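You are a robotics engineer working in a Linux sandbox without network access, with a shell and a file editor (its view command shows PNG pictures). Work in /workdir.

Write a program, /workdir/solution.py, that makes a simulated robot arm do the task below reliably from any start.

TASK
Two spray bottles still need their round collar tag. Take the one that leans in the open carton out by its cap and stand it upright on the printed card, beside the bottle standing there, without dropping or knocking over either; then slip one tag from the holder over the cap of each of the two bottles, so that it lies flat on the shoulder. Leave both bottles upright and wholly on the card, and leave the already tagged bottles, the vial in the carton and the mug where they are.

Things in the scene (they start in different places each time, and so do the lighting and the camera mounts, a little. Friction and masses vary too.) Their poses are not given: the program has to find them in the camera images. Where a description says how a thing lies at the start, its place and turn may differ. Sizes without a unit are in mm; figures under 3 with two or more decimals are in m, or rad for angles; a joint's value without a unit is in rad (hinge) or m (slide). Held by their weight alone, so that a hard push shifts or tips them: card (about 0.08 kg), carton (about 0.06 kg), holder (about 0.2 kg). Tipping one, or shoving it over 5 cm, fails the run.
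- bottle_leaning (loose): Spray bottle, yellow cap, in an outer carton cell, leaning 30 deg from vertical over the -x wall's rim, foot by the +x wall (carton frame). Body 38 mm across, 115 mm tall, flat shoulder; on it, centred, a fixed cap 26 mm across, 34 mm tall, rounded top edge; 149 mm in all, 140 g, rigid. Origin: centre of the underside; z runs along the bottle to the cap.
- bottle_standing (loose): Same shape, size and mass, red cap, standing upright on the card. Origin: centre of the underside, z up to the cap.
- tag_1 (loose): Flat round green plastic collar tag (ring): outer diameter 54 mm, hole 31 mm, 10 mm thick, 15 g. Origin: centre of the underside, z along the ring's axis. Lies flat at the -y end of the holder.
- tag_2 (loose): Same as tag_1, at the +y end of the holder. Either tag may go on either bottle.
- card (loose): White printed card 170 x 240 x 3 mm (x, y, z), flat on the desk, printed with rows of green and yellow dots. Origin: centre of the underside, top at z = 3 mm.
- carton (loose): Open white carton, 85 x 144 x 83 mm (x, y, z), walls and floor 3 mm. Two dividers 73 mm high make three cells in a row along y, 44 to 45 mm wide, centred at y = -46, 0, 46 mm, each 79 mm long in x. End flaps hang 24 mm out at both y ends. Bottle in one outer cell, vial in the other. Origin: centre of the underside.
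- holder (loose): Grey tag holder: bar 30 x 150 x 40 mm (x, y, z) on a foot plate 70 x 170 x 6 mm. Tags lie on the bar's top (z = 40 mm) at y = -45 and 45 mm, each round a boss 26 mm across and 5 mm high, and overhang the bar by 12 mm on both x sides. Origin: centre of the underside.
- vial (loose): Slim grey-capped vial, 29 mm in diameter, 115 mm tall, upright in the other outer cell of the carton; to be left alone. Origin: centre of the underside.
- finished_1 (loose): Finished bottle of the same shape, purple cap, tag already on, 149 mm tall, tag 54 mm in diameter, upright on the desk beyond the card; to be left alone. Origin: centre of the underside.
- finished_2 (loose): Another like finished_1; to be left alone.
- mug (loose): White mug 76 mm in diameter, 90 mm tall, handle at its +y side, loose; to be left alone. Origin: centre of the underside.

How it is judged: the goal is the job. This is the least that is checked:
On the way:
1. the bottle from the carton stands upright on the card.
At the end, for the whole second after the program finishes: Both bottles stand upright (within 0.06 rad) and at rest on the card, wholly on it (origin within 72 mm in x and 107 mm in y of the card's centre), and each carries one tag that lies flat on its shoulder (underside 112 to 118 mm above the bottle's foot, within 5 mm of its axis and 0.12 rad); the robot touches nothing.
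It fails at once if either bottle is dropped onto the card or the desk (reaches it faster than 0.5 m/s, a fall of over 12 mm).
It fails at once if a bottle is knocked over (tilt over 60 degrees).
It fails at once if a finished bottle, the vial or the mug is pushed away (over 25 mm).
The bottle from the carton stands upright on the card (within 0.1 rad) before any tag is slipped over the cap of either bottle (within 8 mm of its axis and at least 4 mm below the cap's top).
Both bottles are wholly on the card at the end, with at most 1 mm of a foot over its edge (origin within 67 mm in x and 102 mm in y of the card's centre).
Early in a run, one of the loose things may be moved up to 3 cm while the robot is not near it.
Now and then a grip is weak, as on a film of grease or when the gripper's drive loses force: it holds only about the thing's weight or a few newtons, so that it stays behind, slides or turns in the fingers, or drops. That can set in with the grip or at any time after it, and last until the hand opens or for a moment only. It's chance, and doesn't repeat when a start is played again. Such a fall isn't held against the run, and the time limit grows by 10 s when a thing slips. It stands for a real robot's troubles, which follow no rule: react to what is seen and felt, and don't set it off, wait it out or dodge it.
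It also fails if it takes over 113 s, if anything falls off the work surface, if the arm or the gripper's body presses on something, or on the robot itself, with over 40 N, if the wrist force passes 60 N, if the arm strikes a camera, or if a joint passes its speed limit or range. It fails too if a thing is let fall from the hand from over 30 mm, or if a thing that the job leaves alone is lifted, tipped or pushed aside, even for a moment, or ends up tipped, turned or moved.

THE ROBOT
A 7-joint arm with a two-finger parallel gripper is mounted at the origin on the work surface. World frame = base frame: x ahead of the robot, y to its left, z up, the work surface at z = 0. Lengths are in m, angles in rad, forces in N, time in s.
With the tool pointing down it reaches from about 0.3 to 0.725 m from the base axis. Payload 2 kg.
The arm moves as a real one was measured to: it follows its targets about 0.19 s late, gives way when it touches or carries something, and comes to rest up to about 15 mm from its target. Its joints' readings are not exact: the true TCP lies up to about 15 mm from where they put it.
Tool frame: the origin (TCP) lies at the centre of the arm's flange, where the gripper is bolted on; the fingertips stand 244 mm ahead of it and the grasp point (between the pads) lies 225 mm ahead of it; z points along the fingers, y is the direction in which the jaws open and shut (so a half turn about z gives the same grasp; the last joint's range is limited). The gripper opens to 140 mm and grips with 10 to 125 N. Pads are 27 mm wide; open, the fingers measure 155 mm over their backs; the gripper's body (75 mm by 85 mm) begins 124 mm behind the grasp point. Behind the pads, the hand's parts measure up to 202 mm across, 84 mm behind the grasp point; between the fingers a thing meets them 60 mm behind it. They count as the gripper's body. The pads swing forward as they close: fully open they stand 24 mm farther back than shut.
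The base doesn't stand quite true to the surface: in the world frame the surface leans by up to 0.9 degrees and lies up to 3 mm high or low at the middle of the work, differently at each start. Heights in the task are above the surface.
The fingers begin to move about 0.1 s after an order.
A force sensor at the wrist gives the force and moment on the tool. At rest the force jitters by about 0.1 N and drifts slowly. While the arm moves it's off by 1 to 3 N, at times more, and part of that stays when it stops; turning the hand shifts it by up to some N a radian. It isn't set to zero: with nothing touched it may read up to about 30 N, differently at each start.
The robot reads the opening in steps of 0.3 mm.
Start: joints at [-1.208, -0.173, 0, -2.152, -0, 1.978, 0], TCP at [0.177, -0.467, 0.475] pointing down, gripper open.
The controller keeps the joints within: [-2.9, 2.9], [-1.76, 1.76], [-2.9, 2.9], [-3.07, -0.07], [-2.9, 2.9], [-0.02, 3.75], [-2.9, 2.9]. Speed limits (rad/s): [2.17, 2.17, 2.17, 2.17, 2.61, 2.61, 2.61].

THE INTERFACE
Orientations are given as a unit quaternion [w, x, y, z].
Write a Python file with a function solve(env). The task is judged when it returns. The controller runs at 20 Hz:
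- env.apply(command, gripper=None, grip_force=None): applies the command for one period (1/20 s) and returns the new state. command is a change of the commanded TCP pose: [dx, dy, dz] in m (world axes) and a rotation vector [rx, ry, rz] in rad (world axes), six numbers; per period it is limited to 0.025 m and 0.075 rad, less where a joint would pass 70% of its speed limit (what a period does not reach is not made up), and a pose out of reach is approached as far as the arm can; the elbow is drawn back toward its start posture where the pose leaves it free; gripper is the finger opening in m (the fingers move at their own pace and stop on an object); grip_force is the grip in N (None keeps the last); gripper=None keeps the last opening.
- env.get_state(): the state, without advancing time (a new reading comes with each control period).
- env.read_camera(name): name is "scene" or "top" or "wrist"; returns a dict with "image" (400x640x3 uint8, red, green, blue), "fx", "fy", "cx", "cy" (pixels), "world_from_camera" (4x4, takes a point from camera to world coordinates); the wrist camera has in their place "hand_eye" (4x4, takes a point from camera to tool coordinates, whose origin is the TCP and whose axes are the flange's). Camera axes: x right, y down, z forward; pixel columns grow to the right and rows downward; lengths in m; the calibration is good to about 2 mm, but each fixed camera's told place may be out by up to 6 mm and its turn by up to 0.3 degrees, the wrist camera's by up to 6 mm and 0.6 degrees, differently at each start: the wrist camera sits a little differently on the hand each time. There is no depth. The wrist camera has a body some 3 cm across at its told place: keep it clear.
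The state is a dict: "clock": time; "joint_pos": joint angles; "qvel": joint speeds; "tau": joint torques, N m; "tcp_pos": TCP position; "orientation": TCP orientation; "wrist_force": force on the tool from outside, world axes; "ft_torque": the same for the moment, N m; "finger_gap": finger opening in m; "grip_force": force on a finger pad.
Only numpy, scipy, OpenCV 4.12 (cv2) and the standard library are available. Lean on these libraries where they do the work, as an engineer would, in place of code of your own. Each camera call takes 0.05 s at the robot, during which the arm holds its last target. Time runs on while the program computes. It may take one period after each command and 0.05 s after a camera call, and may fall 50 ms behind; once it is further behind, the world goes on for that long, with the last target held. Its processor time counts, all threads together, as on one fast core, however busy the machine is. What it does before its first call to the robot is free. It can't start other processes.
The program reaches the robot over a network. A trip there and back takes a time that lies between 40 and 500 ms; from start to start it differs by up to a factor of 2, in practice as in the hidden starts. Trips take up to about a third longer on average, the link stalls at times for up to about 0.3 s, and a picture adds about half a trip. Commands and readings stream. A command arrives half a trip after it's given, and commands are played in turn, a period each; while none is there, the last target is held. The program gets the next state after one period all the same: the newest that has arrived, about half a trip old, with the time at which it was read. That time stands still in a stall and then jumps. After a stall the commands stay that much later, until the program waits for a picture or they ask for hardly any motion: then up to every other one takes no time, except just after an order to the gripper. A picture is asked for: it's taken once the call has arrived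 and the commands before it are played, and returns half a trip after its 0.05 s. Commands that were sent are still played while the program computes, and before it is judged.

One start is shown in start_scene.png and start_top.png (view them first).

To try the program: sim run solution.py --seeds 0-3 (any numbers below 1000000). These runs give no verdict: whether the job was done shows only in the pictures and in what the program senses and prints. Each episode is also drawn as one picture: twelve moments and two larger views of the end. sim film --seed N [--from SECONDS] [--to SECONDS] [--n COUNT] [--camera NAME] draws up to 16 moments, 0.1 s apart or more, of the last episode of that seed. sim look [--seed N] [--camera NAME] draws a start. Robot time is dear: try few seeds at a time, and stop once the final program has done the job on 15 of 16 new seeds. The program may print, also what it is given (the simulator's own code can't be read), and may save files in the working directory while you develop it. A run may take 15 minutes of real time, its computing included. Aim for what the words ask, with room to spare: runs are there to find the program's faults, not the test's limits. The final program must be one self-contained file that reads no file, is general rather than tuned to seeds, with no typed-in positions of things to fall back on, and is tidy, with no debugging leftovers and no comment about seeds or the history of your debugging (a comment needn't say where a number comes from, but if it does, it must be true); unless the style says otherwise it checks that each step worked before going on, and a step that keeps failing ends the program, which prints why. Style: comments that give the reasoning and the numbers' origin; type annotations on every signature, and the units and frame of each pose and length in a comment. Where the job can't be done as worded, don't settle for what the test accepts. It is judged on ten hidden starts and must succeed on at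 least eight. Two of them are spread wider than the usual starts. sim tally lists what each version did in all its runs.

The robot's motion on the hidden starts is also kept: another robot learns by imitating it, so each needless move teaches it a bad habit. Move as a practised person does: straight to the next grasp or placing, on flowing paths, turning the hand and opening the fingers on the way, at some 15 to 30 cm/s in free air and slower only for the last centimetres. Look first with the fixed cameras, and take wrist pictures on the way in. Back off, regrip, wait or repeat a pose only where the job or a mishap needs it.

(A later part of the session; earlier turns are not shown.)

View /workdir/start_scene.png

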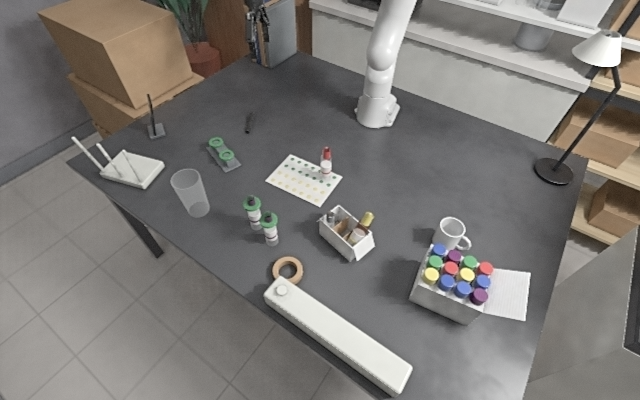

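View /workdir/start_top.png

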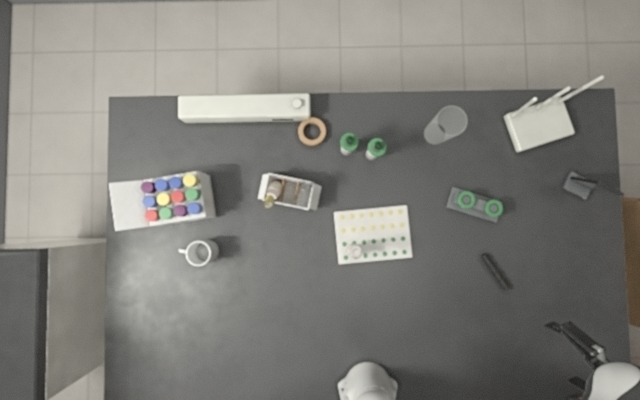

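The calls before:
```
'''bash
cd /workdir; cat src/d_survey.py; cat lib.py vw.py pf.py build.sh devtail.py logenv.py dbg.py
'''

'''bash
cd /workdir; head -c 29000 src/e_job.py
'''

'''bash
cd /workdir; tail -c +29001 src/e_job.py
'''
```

```text

# ---------------------------------------------------------------------------- the fixed cameras

def in_reach(point: Array) -> bool:
    """Whether a world point (m) is in the arm's working ring, with room for camera error."""
    return point[0] > 0.1 and 0.25 < np.hypot(point[0], point[1]) < 0.80


def peaks(field: Array, level: float, size: int) -> list[Array]:
    """Pixels above a level that are the highest within `size` px squares, strongest first."""
    rows, columns = np.nonzero((field > level) & (field == cv2.dilate(field, np.ones((size, size)))))
    order = np.argsort(-field[rows, columns])
    return list(np.column_stack([columns, rows])[order].astype(float))


def cap_places(view: View, colour: str, z: float) -> list[Array]:
    """World points (m) in reach where a cap's middle may be, if it is at height z (m).

    Caps show their colour only from the side; in the fixed cameras they are some 8 px wide.
    """
    smooth = blur(np.clip(view.hue(colour), 0, 0.6), 2.5)
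    places = [view.at_height(pixel, z) for pixel in peaks(smooth, 0.08, 13)]
    return [place for place in places if in_reach(place)]


def find_card(top: View, scene: View) -> tuple[Array, Array]:
    """The card's world pose and the red-capped bottle's foot (m, world), which stands on it."""
    for cap in cap_places(scene, "red", CARD_H + CAP_MID_Z):
        card, score = search_card(top, make_pose((cap[0], cap[1], 0)), 0.12, 0.8)
        DBG2.append(('card',score))
        if score > 0.08:
            return card, cap - CAP_MID_Z * UP
    raise StepFailed("no card with a red-capped bottle on it is in sight")


def find_carton(top: View, scene: View) -> tuple[Array, float]:
    """The carton's world pose and the y (m, carton frame) of the cell with the leaning bottle."""
    cap_in = {cell: transform(leaning_bottle(cell), CAP_MID_Z * UP) for cell in (-CELL_Y, CELL_Y)}
    for cap in cap_places(scene, "yellow", cap_in[CELL_Y][2]):
        found = []
        for cell, offset in cap_in.items():
            poses = [make_pose(cap, yaw) @ make_pose(-offset) for yaw in spread(1.4, 0.05)]
            found.append((*search_carton(top, poses, grid(*[spread(0.018, 0.003)] * 2)), cell))
        carton, score, cell = max(found, key=lambda entry: entry[1])
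        DBG2.append(('carton',[f[1] for f in found]))
        if score > 0.08:
            return carton, cell
    raise StepFailed("no carton with a yellow-capped bottle in it is in sight")


def tag_score(view: View, place: Array, window: float) -> tuple[Array, float]:
    """The best place (m, world) for a flat tag within `window` (m), and its greenness there."""
    angles = np.linspace(0, 2 * np.pi, 16, endpoint=False)
    ring, beyond = (arc(r, TAG_H, angles)[:, :3] for r in ((TAG_R + HOLE_R) / 2, TAG_R + 0.012))
    hue = np.clip(view.hue("green"), 0, 0.25)
    pose, score = search(view, [(hue, ring), (-hue, beyond)], [make_pose(place)],
                         grid(*[spread(window, 0.003)] * 2))
    return pose[:3, 3], score


def find_tags(top: View, scene: View, heights: Sequence[float]) -> list[Array]:
    """The underside centres (m, world) of all tags in sight, loose or on bottles.

    The top camera gives a ray through each; the scene camera tells at which of the heights
    (m) it lies.
    """
    tags = []
    for pixel in peaks(blur(np.clip(top.hue("green"), 0, 0.25), 6.0), 0.07, 15):
        places = [top.at_height(pixel, z + TAG_H) - TAG_H * UP for z in heights]
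        scores = [tag_score(scene, place, 0.021)[1] for place in places]
        DBG2.append(('tag',places[1],np.array(scores)))
        if max(scores) > 0.08:
            tags.append(places[int(np.argmax(scores))])
    return tags


def find_stray_bottle(top: View, scene: View, carton: Array) -> Array:
    """The world pose of the yellow-capped bottle after a slip: upright, leaning or lying."""
    guesses = []
    for cap in cap_places(scene, "yellow", CAP_MID_Z)[:2]:
        guesses.append(make_pose(cap) @ CAP_FROM_BOTTLE)
        if np.all(np.abs(transform(np.linalg.inv(carton), cap)[:2]) < CARTON_HALF + 0.025):
            guesses += [make_pose(cap, stance_of(carton)[3], pitch) @ CAP_FROM_BOTTLE
                        for pitch in (-LEAN, LEAN)]
    for cap in cap_places(top, "yellow", BODY_R)[:3]:
        guesses += [make_pose(cap, yaw, np.pi / 2) @ CAP_FROM_BOTTLE for yaw in spread(np.pi, 0.08)]
    # Along the axis the pictures show a yellow cap, brown glass, a white label and glass again.
    cap, glass, label = (np.outer(heights, UP) for heights in (
        (0.124, 0.132, 0.14), (0.008, 0.016, 0.092, 0.099, 0.106), (0.03, 0.055, 0.068)))
    scores = np.zeros(len(guesses))
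    for view in (top, scene):
        fields = [(np.clip(view.hue("yellow"), 0, 0.2), cap),
                  (np.clip(view.hue("red"), 0, 0.15), glass),
                  (0.05 * np.clip(view.grey / np.median(view.grey) - 1, 0, 1), label)]
        shifts = grid(*[spread(0.008 if view is top else 0.016, 0.004)] * 3)
        scores += [search(view, fields, [guess], shifts)[1] for guess in guesses]
    DBG2.append(('stray',np.sort(scores)[::-1][:4]))
    if not guesses or scores.max() < 0.3:
        raise StepFailed("the yellow-capped bottle is out of sight")
    return guesses[int(scores.argmax())]
DBG2=[]
import pickle,glob,time,sys
exec(''.join(open(f).read() for f in sorted(glob.glob('src/[a-e]_*.py'))+['dbg.py']))
def logs(pat='data/r_*.pkl'):
    for f in sorted(glob.glob(pat)):
        L=pickle.load(open(f,'rb')); yield f,L,[l for l in L if l[0]=='n' and l[1]=='calls'][0][2]
import pickle,sys,cv2,numpy as np
L=pickle.load(open(sys.argv[1],'rb'))
W=[l[2]['image'][:,:,::-1] for l in L if l[0]=='c' and l[1]=='wrist']
idx=[int(a) for a in sys.argv[2:]] or range(len(W))
ims=[W[i].copy() for i in idx]
for i,im in zip(idx,ims): cv2.putText(im,str(i),(5,20),0,.6,(0,0,255),2)
while len(ims)%3: ims.append(ims[0]*0)
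cv2.imwrite('pics/z.png',np.vstack([np.hstack(ims[i:i+3]) for i in range(0,len(ims),3)]))
exec(open('lib.py').read())
import kin
S=[]
for f,L,C in list(logs())[-int(sys.argv[1]):]:
    A=[l[3] for l in L if l[0]=='a']; t=np.array([s['clock'] for s in A]); F=np.array([s['wrist_force'] for s in A]); H=np.array([hand_of(s)[:3,3] for s in A])
    S.append((f+' Fz(blue) z gap grip',t,[F[:,2]-F[0,2],(H[:,2]-.15)*60,np.array([s['finger_gap'] for s in A])*100-8,np.array([s['grip_force'] for s in A])/10-8],8))
    v=np.array([np.linalg.norm((kinematics(s['joint_pos'])[1]@s['qvel'])[:3]) for s in A]); S.append(('speed',t,[v-.2],.2))
kin.plot(S,'pics/z.png',h=260)
cat src/[a-e]_*.py dbg.py logenv.py devtail.py > dev.py
CALLS=[]
def _rec(f):
    def g(view,*a):
        import copy
        e=[f.__name__,view.shot,view.camera,copy.deepcopy(a),None]; CALLS.append(e); e[4]=f(view,*a); return e[4]
    return g
fit_tag,fit_bottle,fit_card,fit_carton=map(_rec,(fit_tag,fit_bottle,fit_card,fit_carton))
_solve=solve
def solve(env):
    env=LogEnv(env)
    try: _solve(env)
    finally:
        env.note('calls',CALLS); env.save('r')
        A=[l[3] for l in env.log if l[0]=='a']; shut=0; weak=[]
        for l in env.log:
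            if l[0]=='a':
                if l[2] is not None: shut=1 if l[2]==0 else 0; t0=l[3]['clock']
                if shut and l[3]['clock']>t0+.9 and l[3]['grip_force']<25: weak.append((round(l[3]['clock'],2),round(l[3]['grip_force'],1),round(l[3]['finger_gap']*1e3,1)))
        if weak: print('WEAK',len(weak),weak[::max(1,len(weak)//8)])
FAULT=None
_apply=LogEnv.apply
def apply(s,c,gripper=None,grip_force=None):
    # FAULT=(n-th closing, periods after it, opening, periods open): the fingers open a little behind the program's back
    if not hasattr(s,'n'): s.n=0; s.k=0
    s.k+=1
    if gripper==0.0: s.n+=1; s.k=0
    for F in FAULT or []:
        if s.n==F[0] and gripper is None:
            if s.k==F[1]: gripper=F[2]; print('  >>> fault',s.e.get_state()['clock'])
            if s.k==F[1]+F[3]: gripper=0.0
    return _apply(s,c,gripper,grip_force)
LogEnv.apply=apply
import pickle, time
class LogEnv:
    def __init__(s,env): s.e=env; s.log=[]; s.MotionError=env.MotionError
    def apply(s,c,gripper=None,grip_force=None):
        st=s.e.apply(c,gripper=gripper,grip_force=grip_force); s.log.append(('a',list(c),gripper,st)); return st
    def get_state(s): return s.e.get_state()
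    def read_camera(s,n):
        b=s.e.get_state(); c=s.e.read_camera(n); s.log.append(('c',n,c,s.e.get_state(),b)); return c
    def note(s,*a): s.log.append(('n',)+a)
    def save(s,p):
        import zlib
        key=zlib.crc32(s.e_first().tobytes())
        f='data/%s_%d.pkl'%(p,time.time()*1000); pickle.dump(s.log,open(f,'wb')); print('LOG',f)
    def e_first(s): return [l for l in s.log if l[0]=='c'][0][2]['image']
def sheet(items,f='pics/z.png',n=6,k=3,h=50):
    o=[]
    for v,pose,fn,col,score,share in items:
        e=fn(v.eye_in(pose)); px=v.project(transform(pose,e[:,:3])); c=np.round(px.mean(0)).astype(int)
        im=cv2.copyMakeBorder(cv2.merge([v.b,v.g,v.r]).clip(0,255).astype('u1'),400,400,400,400,0)[c[1]+400-h:c[1]+400+h,c[0]+400-h:c[0]+400+h]
        if im.shape[:2]!=(2*h,2*h): im=np.zeros((2*h,2*h,3),'u1')
        im=cv2.resize(im,None,fx=k,fy=k,interpolation=cv2.INTER_CUBIC)
        for p in (px-c+h+.5)*k-.5: cv2.circle(im,tuple(int(a) for a in p*16),14,(255,0,0),-1,cv2.LINE_AA,4)
        cv2.putText(im,'%s %.2f %.2f'%(col,score,share),(3,14),0,.5,(0,0,255),1); o.append(im)
    while len(o)%n: o.append(o[0]*0)
    cv2.imwrite(f,np.vstack([np.hstack(o[i:i+n]) for i in range(0,len(o),n)]))
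def hand_of(s):
    T=np.eye(4); T[:3,:3]=Rotation.from_quat(s['orientation'],scalar_first=True).as_matrix(); T[:3,3]=s['tcp_pos']; return T@TOOL_FROM_HAND
def fmt(p): s=stance_of(p); return np.r_[s[:3]*1e3,np.degrees(s[3:])].round(1)
import warnings; warnings.simplefilter("ignore")
np.set_printoptions(precision=2,suppress=True,linewidth=200)
```

```text

# ---------------------------------------------------------------------------- planning

# Under an upright hand the last joint stands at about the place's bearing less the yaw. It ends
# at +-2.9 rad, and the elbow's swing adds up to 0.3.
WRIST_RANGE = 2.5


@dataclass
class Obstacle:
    """An upright cylinder to keep clear of: centre (world x, y), radius and top height, m."""
    centre: Array
    radius: float
    top: float


def raised(stance: Array, height: float) -> Array:
    """The stance moved up by `height` (m)."""
    return stance + np.r_[height * UP, 0, 0, 0]


def backed(stance: Array, distance: float) -> Array:
    """The stance drawn back along the fingers by `distance` (m)."""
    return stance + np.r_[distance * pose_of(stance)[:3, 2], 0, 0, 0]


def holding(thing: Array, yaw: float, held: Array) -> Array:
    """The stance, near `yaw`, that has a round thing at a world pose (`held`: in the hand frame).

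    The thing's turn on its own z axis is free, and is spent on getting the yaw.
    """
    heading = thing[:3, :3].T @ [np.cos(yaw), np.sin(yaw), 0]
    stance = stance_of(thing @ make_pose(yaw=np.arctan2(heading[1], heading[0])) @ np.linalg.inv(held))
    stance[3] = yaw + wrap(stance[3] - yaw)
    return stance


def route(start: Array, end: Array, obstacles: Sequence[Obstacle], hang: float) -> list[Array]:
    """Stances of the lowest arch from start to end that passes over the obstacles.

    `hang` (m) is how far the fingers or their load reach below the grasp point.
    """
    shares = np.linspace(0, 1, 21)
    path = start + np.outer(shares, end - start)
    for thing in obstacles:
        distance = np.linalg.norm(path[:, :2] - thing.centre, axis=1) - thing.radius
        # Half widths: 0.046 m at the pads, 0.101 m from 0.05 m above the grasp point up. The
        # 0.025 m on top, sideways and upward, covers camera, joint and corner-cutting errors.
        for width, below in ((0.046, hang), (0.101, -0.05)):
            over = distance < width + 0.025
            path[over, 2] = np.maximum(path[over, 2], thing.top + below + 0.025)
    arch = [0]
    while arch[-1] < len(path) - 1:  # the upper hull: always on to the steepest point ahead
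        here = arch[-1]
        slopes = (path[here + 1:, 2] - path[here, 2]) / (shares[here + 1:] - shares[here])
        arch.append(len(path) - 1 - int(np.argmax(np.round(slopes[::-1], 6))))
    stances = [start, *path[arch], end]
    return [b for a, b in zip(stances, stances[1:]) if np.abs(b - a).max() > 1e-4]


def finger_room(place: Array, yaws: Array, obstacles: Sequence[Obstacle], half: float) -> Array:
    """For each yaw, the least gap (m) from obstacles to fingers spanning +-half (m) at a place."""
    jaws = np.column_stack([-np.sin(yaws), np.cos(yaws)])
    room = np.ones(len(yaws))
    for thing in obstacles:
        offset = thing.centre - place[:2]
        nearest = np.clip(jaws @ offset, -half, half)[:, None] * jaws
        room = np.minimum(room, np.linalg.norm(offset - nearest, axis=1) - thing.radius - PAD_HALF)
    return room


def hand_is_clear(stance: Array, obstacles: Sequence[Obstacle]) -> bool:
    """Whether the hand and wrist, behind the pads, stay off the obstacles even when slanted."""
    # Up to 0.35 m behind the grasp point they reach some 0.075 m sideways and 0.06 m down.
    spine = transform(pose_of(stance), np.outer(np.linspace(0.1, 0.35, 6), UP))
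    return not any(np.any((np.linalg.norm(spine[:, :2] - thing.centre, axis=1) < thing.radius + 0.075)
                          & (spine[:, 2] - 0.06 < thing.top)) for thing in obstacles)


def wrist_allows(place: Array, yaws: Array) -> Array:
    """Which yaws an upright hand can have at a world place (m)."""
    return np.abs(yaws - np.arctan2(place[1], place[0])) < WRIST_RANGE


# ---------------------------------------------------------------------------- the job

CAP_OPEN, TAG_OPEN = 0.056, 0.074  # m: 15 and 10 mm of room on each side
CAP_GRIP, TAG_GRIP = 60.0, 40.0  # N: far more than weight and sway need; the things are rigid
LOOK_FROM = 0.07  # m short of a grasp, where the wrist picture is taken
OVERTRAVEL = 0.005  # m beyond the expected touch: 2 mm for measuring error, 3 mm to feel it
ON_CARD = np.array([0.064, 0.099])  # m, card frame: a foot this far out is 2 mm inside the edge
TRIES = 4  # failures of one step that end the program


class Job:
    """What is known of the scene, and the steps that change it."""

    card: Array  # world pose
    carton: Array  # world pose
    cell: float  # y of the bottle's cell: m, carton frame
    feet: dict[str, Array]  # the bottles standing on the card, by cap colour: m, card frame
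    finished: list[Array]  # tags of the finished bottles: m, world
    loose: list[Array]  # tags still to be used, the next one first: m, world
    holder: Array  # world pose, x along the bar
    wrist_mount: Array  # the wrist camera's pose in the hand frame
    held: Array  # pose in the hand frame of whatever was gripped last

    def __init__(self, env: Any) -> None:
        self.arm = Arm(env)
        self.stray: Array | None = None  # world pose of a bottle to be fetched after a mishap
        self.sighted = False  # whether the last wrist look found the thing to be gripped
        self.measured: set[str] = set()  # bottles whose foot comes from a wrist picture
        self.failures = 0  # of the step under way

    # ------------------------------------------------------------------ looking

    def fixed_view(self, name: str) -> View:
        """A picture from the scene or top camera."""
        shot, _ = self.arm.picture(name)
        return View(shot, shot["world_from_camera"])

    def wrist_view(self) -> tuple[View, Array]:
        """A wrist picture, placed in the world by the joint readings, and the hand's pose then."""
        shot, hand = self.arm.picture("wrist")
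        return View(shot, hand @ self.wrist_mount), hand

    def look_first(self) -> None:
        """Find everything with the fixed cameras, and the wrist camera's place on the hand."""
        top, scene = self.fixed_view("top"), self.fixed_view("scene")
        self.wrist_mount = calibrate_wrist(self.arm.picture("wrist")[0], self.arm.gap)
        self.card, red_foot = find_card(top, scene)
        self.carton, self.cell = find_carton(top, scene)
        self.feet = {"red": self.on_card(red_foot)}
        tags = find_tags(top, scene, (HOLDER_H, SHOULDER_Z))
        self.finished = [tag for tag in tags if tag[2] > 2 * HOLDER_H]
        low = [tag for tag in tags if tag[2] < 2 * HOLDER_H and in_reach(tag)]
        pairs = [pair for pair in combinations(low, 2)
                 if abs(np.linalg.norm(pair[0] - pair[1]) - TAG_PITCH) < 0.015]
        if not pairs:
            raise StepFailed("no pair of tags is in sight")
        self.loose = sorted(pairs[0], key=lambda tag: np.linalg.norm(tag - self.card[:3, 3]))
        along = self.loose[1] - self.loose[0]
        self.holder = make_pose(self.loose[0] + along / 2, np.arctan2(along[1], along[0]))

    def look_again(self) -> None:
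        """Follow up to 3 cm of movement of the card, bottles and tags in a scene picture."""
        scene = self.fixed_view("scene")
        was = self.bottle("red")[:3, 3] + CAP_MID_Z * UP
        caps = [cap for cap in cap_places(scene, "red", was[2]) if np.linalg.norm(cap - was) < 0.05]
        card, score = search_card(scene, self.card, 0.042, 0.1)
        if score > 0.06:
            self.card = card
        self.feet["red"] = self.on_card(caps[0] if caps else was)
        for tags in (self.finished, self.loose):
            found = [tag_score(scene, tag, 0.039) for tag in tags]
            tags[:] = [new if score > 0.1 else old for old, (new, score) in zip(tags, found)]

    def on_card(self, point: Array) -> Array:
        """The point of the card's top (m, card frame) under a world point."""
        return np.r_[transform(np.linalg.inv(self.card), point)[:2], CARD_H]

    def bottle(self, colour: str) -> Array:
        """World pose of a bottle that stands on the card."""
        return self.card @ make_pose(self.feet[colour])

    def measure_foot(self, view: View, colour: str, guess: Array, window: float) -> None:
        """Find an upright bottle within `window` (m) of a guess (m, card frame).

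        The card must have been fitted in the same view: that fixes the cap's height and tilt.
        """
        pose = fit_bottle(view, colour, [self.card @ make_pose(guess)],
                          grid(*[spread(window, 0.0015)] * 2),
                          (0.005, 0.005, 0.0003, 0.002, 0.002, 0.01))
        self.feet[colour] = self.on_card(transform(pose, CAP_MID_Z * UP))
        self.measured.add(colour)
        print('  foot',colour,self.feet[colour]*1e3,guess*1e3,fmt(self.card),np.round(DBG[-1][-2:],2))  #DEV

    def bottles(self, but: str = "") -> list[Obstacle]:
        """All upright bottles as obstacles, as wide as their tags, except the named one."""
        places = self.finished + [self.bottle(c)[:3, 3] for c in self.feet if c != but]
        return [Obstacle(place[:2], TAG_R, CARD_H + CAP_TOP_Z) for place in places]

    def obstacles(self) -> list[Obstacle]:
        """Everything that a move may have to pass over."""
        cells = [transform(self.carton, (0, y, 0))[:2] for y in (self.cell, -self.cell)]
        return [*self.bottles(), Obstacle(cells[0], 0.05, CARTON_H),
                Obstacle(cells[1], 0.05, WALL + VIAL_H),
                *(Obstacle(tag[:2], 0.045, HOLDER_H + TAG_H) for tag in self.loose)]

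    # ------------------------------------------------------------------ shared moves

    def arch(self, start: Array, end: Array, hang: float) -> list[tuple[Array, float]]:
        """Legs at free-air speed over all obstacles; `hang` (m) as for route()."""
        return [(stance, FAST) for stance in route(start, end, self.obstacles(), hang)]

    def look_at(self, grasp: Array, gap: float) -> View:
        """Come in towards a grasp stance, opening to `gap` (m), and take a picture on the way."""
        way = self.arch(self.arm.goal, backed(grasp, LOOK_FROM + 0.03), tip_reach(0))
        self.arm.move([*way, (backed(grasp, LOOK_FROM + 0.012), NEAR),
                       (backed(grasp, LOOK_FROM), 0.07)], gap)
        self.sighted = False
        return self.wrist_view()[0]

    def close_in(self, grasp: Array, force: float) -> None:
        """Line up with a grasp stance, move in along the fingers and shut them with `force` (N)."""
        arm = self.arm
        self.sighted = True
        free = arm.state["wrist_force"]
        path = arm.plan([(backed(grasp, 0.045), NEAR), (backed(grasp, 0.012), NEAR), (grasp, SLOW)])
        if not arm.follow(path, stop=lambda: np.linalg.norm(arm.state["wrist_force"] - free) > 12):
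            arm.move([(backed(arm.goal, LOOK_FROM), NEAR)])
            raise StepFailed("the hand met something on the way in")
        arm.hold(lambda: np.linalg.norm(arm.off_path()) < 0.002, 1.0)
        print('  grasp',arm.state['clock'],arm.off_path()*1e3)  #DEV
        arm.set_fingers(0.0, force, 0.2)

    def holds(self, width: float) -> bool:
        """Whether the fingers are shut on a thing of the width (m); gripping, they read 3 mm less."""
        return self.arm.ordered_gap == 0 and width - 0.008 < self.arm.gap < width + 0.004

    def carry(self, path: Array, width: float) -> None:
        """Move with a thing of the width (m) in the fingers; they shut further if it is lost."""
        if not self.arm.follow(path, stop=lambda: self.arm.gap < width - 0.008):
            raise StepFailed("it slipped out of the fingers")

    def set_down(self, path: Array, width: float) -> None:
        """Lower a load on a path that ends OVERTRAVEL past its seat, until it is felt to rest."""
        arm = self.arm
        seat, free = path[-1, 2] + OVERTRAVEL, arm.state["wrist_force"][2]

        def stopped(force: float) -> bool:
            return arm.state["wrist_force"][2] - free > force or not self.holds(width)

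        # In slow moves the force is off by about 1 N; in contact the arm gives 1 mm per N.
        for stance in path:
            arm.step(stance, steer=stance[2] > seat + 0.005 and not stopped(2))
            # Well above the seat, a touch may be the cap's rounded edge guiding a tag in.
            if stopped(5) and (arm.hand[2, 3] < seat + 0.008 or not self.holds(width)
                               or not arm.hold(lambda: not stopped(3), 0.8, steer=False)):
                break
        arm.hold(lambda: stopped(1.5) and arm.hand[2, 3] < seat + 0.006, 0.7, steer=False)
        if not stopped(1.0):  # 18 mm more; if still nothing is felt, it is sliding in a weak grip
            print('  creeping')  #DEV
            arm.follow(arm.plan([(raised(arm.goal, -0.018), 0.02)]), steer=False,
                       stop=lambda: stopped(2))
        print('  set down',arm.state['clock'],(arm.hand[:3,3]-np.r_[path[-1,:2],seat])*1e3,round(arm.state['wrist_force'][2]-free,1))  #DEV
        if not self.holds(width):
            raise StepFailed("it slipped out of the fingers")
        if arm.hand[2, 3] > seat + 0.022:  # a tag caught on the cap's top is 34 mm too high
            raise StepFailed("it met something on the way down")

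    def let_go(self, gap: float, rise: float) -> View:
        """Open to `gap` (m), draw back by `rise` (m) and take a picture from there."""
        arm = self.arm
        arm.set_fingers(gap, None, 0.2)
        arm.move([(backed(arm.goal, 0.03), NEAR), (backed(arm.goal, rise), 0.2)])
        return self.wrist_view()[0]

    def stayed_behind(self, place: Array) -> bool:
        """Whether a thing was lost right above where it was just seen (m, world)."""
        return self.sighted and np.linalg.norm(self.arm.hand[:2, 3] - place[:2]) < 0.05

    def survey(self) -> tuple[View, View]:
        """After a mishap: draw the hand towards the base, out of the fixed cameras' way, and look."""
        arm = self.arm
        clear = raised(arm.goal, max(0.23 - arm.goal[2], 0))
        bearing = np.arctan2(clear[1], clear[0])
        parked = np.r_[0.33 * np.cos(bearing), 0.33 * np.sin(bearing), 0.26,
                       np.clip(clear[3], bearing - WRIST_RANGE, bearing + WRIST_RANGE), 0, 0]
        arm.move([(clear, 0.2), (parked, FAST)], TAG_OPEN)
        views = self.fixed_view("top"), self.fixed_view("scene")
        for view in views:  # move each camera so that it agrees with the arm on the card's place
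            card, score = search_card(view, self.card, 0.042, 0.0)
            if self.measured and score > 0.06:
                view.camera = make_pose((self.card - card)[:3, 3]) @ view.camera
        return views

    # ------------------------------------------------------------------ the bottle

    def cap_grasp(self, bottle: Array) -> Array:
        """The stance for gripping a bottle's cap, as nearly along its axis as the arm can.

        The jaws are level, and the hand leans the way the bottle does, by 45 degrees at most.
        """
        axis, now = bottle[:3, 2], self.arm.goal[3]
        tilt = np.arccos(np.clip(axis[2], -1, 1))
        heading = np.arctan2(axis[1], axis[0]) if tilt > 0.1 else now + np.pi
        options = []
        for turn, side in ((0, 1), (np.pi, -1), (-np.pi, -1), (2 * np.pi, 1), (-2 * np.pi, 1)):
            for lean in np.linspace(min(tilt, np.pi / 4), max(tilt - 1.45, 0), 8):
                # Pads at an angle to the cap reach further with their corners, which must stay
                # 5 mm above the shoulder and 4 mm above whatever a lying bottle lies on.
                off = tilt - lean
                z = SHOULDER_Z + 0.005 + tip_reach(0) * np.cos(off) + PAD_HALF * np.sin(off)
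                grasp = np.r_[transform(bottle, z * UP), heading + turn, side * lean, 0]
                lowest = grasp[2] - tip_reach(0) * np.cos(lean) - PAD_HALF * np.sin(lean)
                grasp[2] += max(bottle[2, 3] - BODY_R + 0.004 - lowest, 0)
                # Held at a large angle, the bottle hides the card unless the camera is on its side.
                hidden = side < 0 and off > 0.6
                options.append((off + 0.15 * abs(grasp[3] - now) + hidden, grasp))
        for _, grasp in sorted(options, key=lambda option: option[0]):
            if (hand_is_clear(grasp, self.obstacles())
                    and self.arm.can_reach([backed(grasp, LOOK_FROM), grasp])):
                return grasp
        raise StepFailed("the bottle is out of reach")

    def grip_bottle(self, colour: str) -> None:
        """Grip the cap of the bottle in the carton, or of the stray one."""
        if self.stray is None:
            view = self.look_at(self.cap_grasp(self.carton @ leaning_bottle(self.cell)), CAP_OPEN)
            self.carton = fit_carton(view, self.carton)
            # A bottle that has slipped back may lean less than at first.
            poses = [self.carton @ leaning_bottle(self.cell, LEAN - less)
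                     for less in ((0, 0.07, 0.14, 0.21) if self.failures else (0,))]
            try:
                bottle = fit_bottle(view, colour, poses, grid(*[spread(0.008, 0.001)] * 2),
                                    (0.004, 0.004, 0.001, 0.03, 0.02, 0.01))
            except StepFailed:
                if self.failures:
                    raise
                bottle = poses[0]  # seen end on, the cap vanishes; the cell fixes it to 3 mm
            print('  cap',fmt(self.carton),fmt(np.linalg.inv(self.carton)@bottle@BOTTLE_FROM_CAP),np.round(DBG[-1][-2:],2))  #DEV
        else:
            view = self.look_at(self.cap_grasp(self.stray), CAP_OPEN)
            cap = self.stray @ BOTTLE_FROM_CAP
            level = grid(spread(0.033, 0.0015), spread(0.033, 0.0015)) @ cap[:3, :3]
            # Lying, its heading is in doubt; leaning, its pitch.
            turns = (0.1, 0.01, 0.01) if cap[2, 2] < 0.5 else (0.02, 0.1, 0.01)
            bottle = fit_bottle(view, colour, [self.stray], level, (0.008, 0.008, 0.008, *turns))
            print('  stray',fmt(self.stray@BOTTLE_FROM_CAP),fmt(bottle@BOTTLE_FROM_CAP),np.round(DBG[-1][-2:],2))  #DEV
        grasp = self.cap_grasp(bottle)
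        self.close_in(grasp, CAP_GRIP)
        self.feet.pop(colour, None)
        # The pads square the bottle up to the jaws; what is left is its pitch between them.
        cap = np.linalg.inv(pose_of(grasp)) @ bottle @ BOTTLE_FROM_CAP
        pitch = np.arctan2(cap[0, 2], cap[2, 2])
        self.held = make_pose(cap[:3, 3] * [1, 0, 1], pitch=pitch) @ CAP_FROM_BOTTLE

    def choose_spot(self, other: str, yaw: float) -> Array:
        """A place (m, card frame) beside the other bottle, for a hand at that yaw."""
        spots = grid(*(spread(half - 0.019, 0.005) for half in ON_CARD), [CARD_H])
        places = transform(self.card, spots)
        apart = np.linalg.norm(spots - self.feet[other], axis=1)
        # 90 mm leaves the open fingers 17 mm from the other bottle's tag, however they are turned.
        cost = np.abs(apart - 0.09) + 5 * np.maximum(0.09 - apart, 0)
        for tag in self.finished:
            cost += 5 * np.maximum(0.11 - np.linalg.norm(places[:, :2] - tag[:2], axis=1), 0)
        # Side by side across the hand, the wrist camera sees the other cap past the fingers.
        ahead = (self.bottle(other)[:3, 3] - places) @ [np.cos(yaw), np.sin(yaw), 0]
        cost += 0.5 * np.abs(ahead + 0.01)
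        # Other things being equal: a short way, and the middle of the card.
        cost += 0.15 * np.linalg.norm(places - self.arm.goal[:3], axis=1)
        return spots[(cost + 0.25 * np.linalg.norm(spots, axis=1)).argmin()]

    def measure_held_bottle(self, view: View, hand: Array, colour: str) -> None:
        """See how the bottle sits in the fingers: a weak grip lets it swing or slide down."""
        cap = hand @ self.held @ BOTTLE_FROM_CAP
        poses = [cap @ make_pose(pitch=pitch) @ CAP_FROM_BOTTLE for pitch in spread(0.6, 0.06)]
        shifts = grid(spread(0.006, 0.001), [0], np.arange(-0.024, 0.005, 0.004))
        bottle = fit_bottle(view, colour, poses, shifts, (0.003, 0.001, 0.003, 0.01, 0.04, 0.01))
        self.held = np.linalg.inv(hand) @ bottle
        print('  held',fmt(self.held@BOTTLE_FROM_CAP),np.round(DBG[-1][-2:],2))  #DEV

    def stand_bottle(self, colour: str) -> None:
        """Take a bottle by its cap, stand it on the card and see that it stands there."""
        arm, lift = self.arm, []
        other = "red" if colour == "yellow" else "yellow"
        if not self.holds(2 * CAP_R):
            self.grip_bottle(colour)
            if self.stray is None:
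                self.look_again()  # costs little: the fingers are still shutting
            axis = (pose_of(arm.goal) @ self.held)[:3, 2]
            # Between the bottle's axis and the vertical, it rubs neither the rim nor the far wall.
            # A lying bottle goes up until its foot can swing down over the other bottles.
            out = 0.065 * UP + 0.04 * axis if axis[2] > 0.7 else 0.28 * UP
            lift = [(raised(arm.goal, 0.015), NEAR), (arm.goal + np.r_[out, 0, 0, 0], 0.2)]
        start = lift[-1][0] if lift else arm.goal

        def above(height: float) -> Array:
            return holding(self.card @ make_pose(spot + height * UP), yaw, self.held)

        for yaw in start[3] + np.array(sorted(spread(2 * np.pi, 0.3), key=abs)):
            spot = self.choose_spot(other, yaw)
            if (hand_is_clear(above(0), self.obstacles())
                    and arm.can_reach([start, above(0.06), above(0), backed(above(0), 0.07)])):
                break
        else:
            raise StepFailed("the arm cannot hold the bottle upright over the card")
        way = self.arch(start, above(0.06), np.linalg.norm(self.held[:3, 3]))
        self.carry(arm.plan([*lift, *way, (above(0.035), 0.1)]), 2 * CAP_R)

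        view, hand = self.wrist_view()
        self.measure_held_bottle(view, hand, colour)
        # If the hand hides the card or the other cap, the fixed cameras' word will do for placing.
        with suppress(StepFailed):
            rough, self.card = self.card, fit_card(view, self.card, 0.056)
            offset = self.card[:3, 3] - rough[:3, 3]
            if np.linalg.norm(offset) < 0.03:  # from fixed cameras to arm, so it holds for the tags
                for tags in (self.finished, self.loose):
                    tags[:] = [tag + offset for tag in tags]
            self.measure_foot(view, other, self.feet[other], 0.036)
        if np.linalg.norm(spot - self.feet[other]) < 0.08:
            spot = self.choose_spot(other, yaw)
        self.set_down(arm.plan([(above(0.02), 0.08), (above(-OVERTRAVEL), SLOW)]), 2 * CAP_R)

        view = self.let_go(CAP_OPEN, 0.06)
        self.card = fit_card(view, self.card, 0.028)
        self.measure_foot(view, colour, spot, 0.018)

    def recover_bottle(self, colour: str) -> bool:
        """Find a bottle that got away; True if it has come to stand well on the card."""
        origin = self.carton @ leaning_bottle(self.cell) if self.stray is None else self.stray
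        if self.holds(2 * CAP_R) or self.stayed_behind(transform(origin, CAP_MID_Z * UP)):
            return False
        if colour == "red":
            raise StepFailed("the red-capped bottle could not be moved further onto the card")
        self.stray = find_stray_bottle(*self.survey(), self.carton)
        print('  found',fmt(self.stray@BOTTLE_FROM_CAP),DBG2[-1])  #DEV
        foot = self.on_card(self.stray[:3, 3])
        if self.stray[2, 2] < 0.99 or np.any(np.abs(foot[:2]) > ON_CARD):
            return False
        view = self.look_at(self.cap_grasp(self.stray), CAP_OPEN)
        self.card = fit_card(view, self.card, 0.056)
        self.measure_foot(view, colour, foot, 0.036)
        return np.linalg.norm(self.feet[colour] - self.feet["red"]) > 0.07

    # ------------------------------------------------------------------ the tags

    def slip_yaw(self, colour: str, start: float) -> tuple[float, float]:
        """The hand's yaw for tagging a bottle, near the yaw `start`, and a cost in rad."""
        foot = self.bottle(colour)[:3, 3]
        dots = transform(self.card, DOTS) - foot
        dots = dots[np.linalg.norm(dots, axis=1) > 0.028]  # the bottle hides the nearest
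        yaws = start + spread(np.pi, 0.1)
        yaws = yaws[wrist_allows(foot, yaws)]
        # Only dots on the camera's side of the bottle are sure not to be behind tag or fingers.
        in_sight = np.sum(dots[:, :2] @ [np.cos(yaws), np.sin(yaws)] < 0.005, axis=0)
        room = finger_room(foot, yaws, self.bottles(but=colour), TAG_OPEN / 2 + PAD_THICK)
        cost = (np.abs(yaws - start) + 0.5 * np.maximum(10 - in_sight, 0)
                + 100 * np.maximum(0.015 - room, 0))
        return yaws[cost.argmin()], cost.min()

    def pick_yaw(self, tag: Array, colours: Sequence[str]) -> float:
        """The hand's yaw for taking a tag (m, world), which also suits the bottles still to do."""
        if np.all(np.abs(transform(np.linalg.inv(self.holder), tag)[:2]) < (0.1, 0.05)):
            # Jaws across the bar; beyond 20 degrees of skew a pad's corner would touch it.
            skews = np.tile(spread(0.34, 0.17), 3)
            yaws = stance_of(self.holder)[3] + np.repeat([-np.pi, 0, np.pi], 5) + skews
        else:
            yaws = self.arm.goal[3] + spread(np.pi, 0.2)
            skews = 0 * yaws
        # The fingers' links, level with the bottles' caps, are up to 0.18 m wide at this opening.
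        others = [b for b in self.bottles() if np.linalg.norm(b.centre - tag[:2]) > TAG_R]
        cost = (np.abs(yaws - self.arm.goal[3]) + 2 * np.abs(skews)
                + 300 * np.maximum(0.025 - finger_room(tag, yaws, others, 0.09), 0)
                + [sum(self.slip_yaw(colour, yaw)[1] for colour in colours) for yaw in yaws])
        return yaws[np.where(wrist_allows(tag, yaws), cost, np.inf).argmin()]

    def grip_tag(self, colours: Sequence[str]) -> None:
        """Grip the next loose tag: on the holder, or wherever it has fallen."""
        guess = self.card.copy()  # tags lie parallel to the card
        guess[:3, 3] = self.loose[0]
        guess[2, 3] = max(guess[2, 3], HOLDER_H)
        yaw = self.pick_yaw(self.loose[0], colours)
        view = self.look_at(holding(guess, yaw, make_pose(-0.007 * UP)), TAG_OPEN)
        tag = fit_tag(view, [guess], grid(*[spread(0.045, 0.003)] * 2, (-0.04, -0.02, 0)),
                      (0.01, 0.01, 0.02, 0.01, 0.01, 0.01))
        print('  tag',fmt(tag),self.loose[0]*1e3,np.degrees(yaw),np.round(DBG[-1][-2:],2))  #DEV
        self.loose[0] = guess[:3, 3] = tag[:3, 3]
        # The fingertips reach 10 mm below a raised tag, and stay 3 mm above the desk or card.
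        height = transform(np.linalg.inv(self.card), tag[:3, 3])[2]
        below = 0.01 if height > HOLDER_H / 2 else -0.003
        self.held = make_pose((below - tip_reach(2 * TAG_R)) * UP)
        self.close_in(holding(guess, yaw, self.held), TAG_GRIP)

    def check_tag(self, view: View, colour: str) -> None:
        """See that a tag lies flat on the bottle's shoulder; one that hangs is to be used next."""
        self.card = fit_card(view, self.card, 0.028)
        shoulder = self.bottle(colour) @ make_pose(SHOULDER_Z * UP)
        tag = fit_tag(view, [shoulder], grid(*[spread(0.012, 0.002)] * 2, (0, 0.012, 0.024, 0.036)),
                      (0.005, 0.005, 0.02, 0.05, 0.05, 0.01))
        off = np.linalg.inv(shoulder) @ tag
        print('  seated',fmt(off),self.arm.state['clock'],np.round(DBG[-1][-2:],2))  #DEV
        if abs(off[2, 3]) > 0.006 or off[2, 2] < np.cos(0.25):  # measured to 2 mm and 0.1 rad
            self.loose[0], self.sighted = tag[:3, 3], True
            raise StepFailed(f"the tag hangs {off[2, 3] * 1000:.0f} mm above the shoulder")

    def tag_bottle(self, colours: Sequence[str]) -> None:
        """Slip a tag over the first of the bottles still to do, and see that it lies flat."""
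        arm, colour = self.arm, colours[0]
        again = self.holds(2 * TAG_R)
        if not again:
            if not self.loose:
                raise StepFailed("no loose tag is known")
            self.grip_tag(colours)
        yaw, _ = self.slip_yaw(colour, arm.goal[3])

        def at(z: float) -> Array:
            """The stance with the tag's underside on the bottle's axis at z (m, bottle frame)."""
            return holding(self.bottle(colour) @ make_pose(z * UP), yaw, self.held)

        lifted = raised(arm.goal, 0.04 if self.loose[0][2] > 2 * HOLDER_H or again else 0.025)
        legs = [(raised(arm.goal, 0.007), SLOW), (lifted, 0.2)]
        if self.failures or colour not in self.measured:
            # The bottle's place is in doubt: from 90 mm up, its cap shows past the tag.
            self.carry(arm.plan([*legs, *self.arch(lifted, at(CAP_TOP_Z + 0.09), tip_reach(0))]),
                       2 * TAG_R)
            view, _ = self.wrist_view()
            self.card = fit_card(view,
```

```text
self.card, 0.028)
            self.measure_foot(view, colour, self.feet[colour], 0.024)
            legs = [(at(CAP_TOP_Z + 0.045), NEAR)]
        else:
            legs += self.arch(lifted, at(CAP_TOP_Z + 0.045), tip_reach(0))
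        # Joint errors bend a straight move by up to 1 mm in 40, so the last look is from close by.
        self.carry(arm.plan([*legs, (at(CAP_TOP_Z + 0.022), 0.07)]), 2 * TAG_R)

        view, hand = self.wrist_view()
        # If it would not go on before, it may have turned between the pads.
        guesses = [hand @ self.held @ make_pose(pitch=p) for p in spread(0.6 if again else 0, 0.2)]
        tag = fit_tag(view, guesses, grid(spread(0.012, 0.001), [0], spread(0.012, 0.006)),
                      (0.005, 0.001, 0.006, 0.01, 0.02, 0.01))
        self.held = np.linalg.inv(hand) @ tag
        self.card = fit_card(view, self.card, 0.028)
        print('  held',fmt(self.held),np.round(DBG[-1][-2:],2),fmt(self.card),np.degrees(yaw),(at(CAP_TOP_Z+.022)-arm.goal)[:3]*1e3)  #DEV
        path = arm.plan([(at(CAP_TOP_Z + 0.014), 0.04), (at(SHOULDER_Z - OVERTRAVEL), 0.04)])
        # The hole leaves 2.5 mm all round: go on past the cap's top only when well within that.
        entry = at(CAP_TOP_Z + 0.004)
        self.carry(path[path[:, 2] > entry[2]], 2 * TAG_R)
        t0=arm.state['clock']  #DEV
        arm.hold(lambda: np.linalg.norm(arm.hand[:2, 3] - entry[:2]) < 0.0015, 2.0)
        print('  aligned',t0,round(arm.state['clock']-t0,2),(arm.hand[:3,3]-entry[:3])*1e3)  #DEV
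        self.set_down(path[path[:, 2] <= entry[2]], 2 * TAG_R)
        self.check_tag(self.let_go(TAG_OPEN, 0.075), colour)
        del self.loose[0]

    def recover_tag(self, colour: str) -> bool:
        """Find a tag that got away; True if it has fallen into place on the bottle."""
        arm = self.arm
        if self.holds(2 * TAG_R) or self.loose and self.stayed_behind(self.loose[0]):
            return False
        tags = find_tags(*self.survey(), (0, HOLDER_H, SHOULDER_Z))
        print('  tags',tags)  #DEV
        foot = self.bottle(colour)[:3, 3]
        on_it = [t for t in tags if t[2] > 2 * HOLDER_H and np.linalg.norm((t - foot)[:2]) < 0.04]
        low = [tag for tag in tags if tag[2] < 2 * HOLDER_H and in_reach(tag)]
        if not on_it + low:
            raise StepFailed("no loose tag is in sight")
        self.loose = sorted(low, key=lambda tag: np.linalg.norm(tag - foot))
        if not on_it:
            return False
        self.loose.insert(0, foot + CAP_MID_Z * UP)
        yaw, _ = self.slip_yaw(colour, arm.goal[3])
        self.check_tag(self.look_at(np.r_[foot + CAP_TOP_Z * UP, yaw, 0, 0], TAG_OPEN), colour)
        del self.loose[0]
        return True

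    # ------------------------------------------------------------------ the whole

    def attempt(self, name: str, step: Callable[[], None], recover: Callable[[], bool]) -> None:
        """Run a step until it works. After a failure `recover` looks, and may find it done."""
        self.failures = 0
        while True:
            try:
                if not (self.failures and recover()):
                    step()
                return
            except StepFailed as failure:
                self.failures += 1
                if self.failures == TRIES:
                    raise StepFailed(f"{name} failed {TRIES} times; {failure}") from None
                print(f"{name}: {failure}; trying again.")

    def run(self) -> None:
        """Do the whole job."""
        self.attempt("Finding the things", self.look_first, lambda: False)
        self.attempt("Standing the bottle", partial(self.stand_bottle, "yellow"),
                     partial(self.recover_bottle, "yellow"))
        for colour in ("yellow", "red"):  # either may have been pushed to the card's edge
            if np.any(np.abs(self.feet[colour][:2]) > ON_CARD + 0.002):
                self.stray = self.bottle(colour)
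                self.attempt(f"Moving the {colour}-capped bottle in", partial(self.stand_bottle, colour),
                             partial(self.recover_bottle, colour))
        # The far bottle first, so that the second tag does not pass over the first.
        colours = sorted(self.feet, key=lambda c: -np.linalg.norm((self.bottle(c) - self.holder)[:3, 3]))
        while colours:
            self.attempt(f"Tagging the {colours[0]}-capped bottle", partial(self.tag_bottle, colours),
                         partial(self.recover_tag, colours[0]))
            del colours[0]


def solve(env: Any) -> None:
    """Run the job; if a step keeps failing, say why and stop."""
    try:
        Job(env).run()
    except StepFailed as failure:
        print(f"Stopped: {failure}.")
    else:
        print("Both bottles stand on the card, each with a tag flat on its shoulder.")
```

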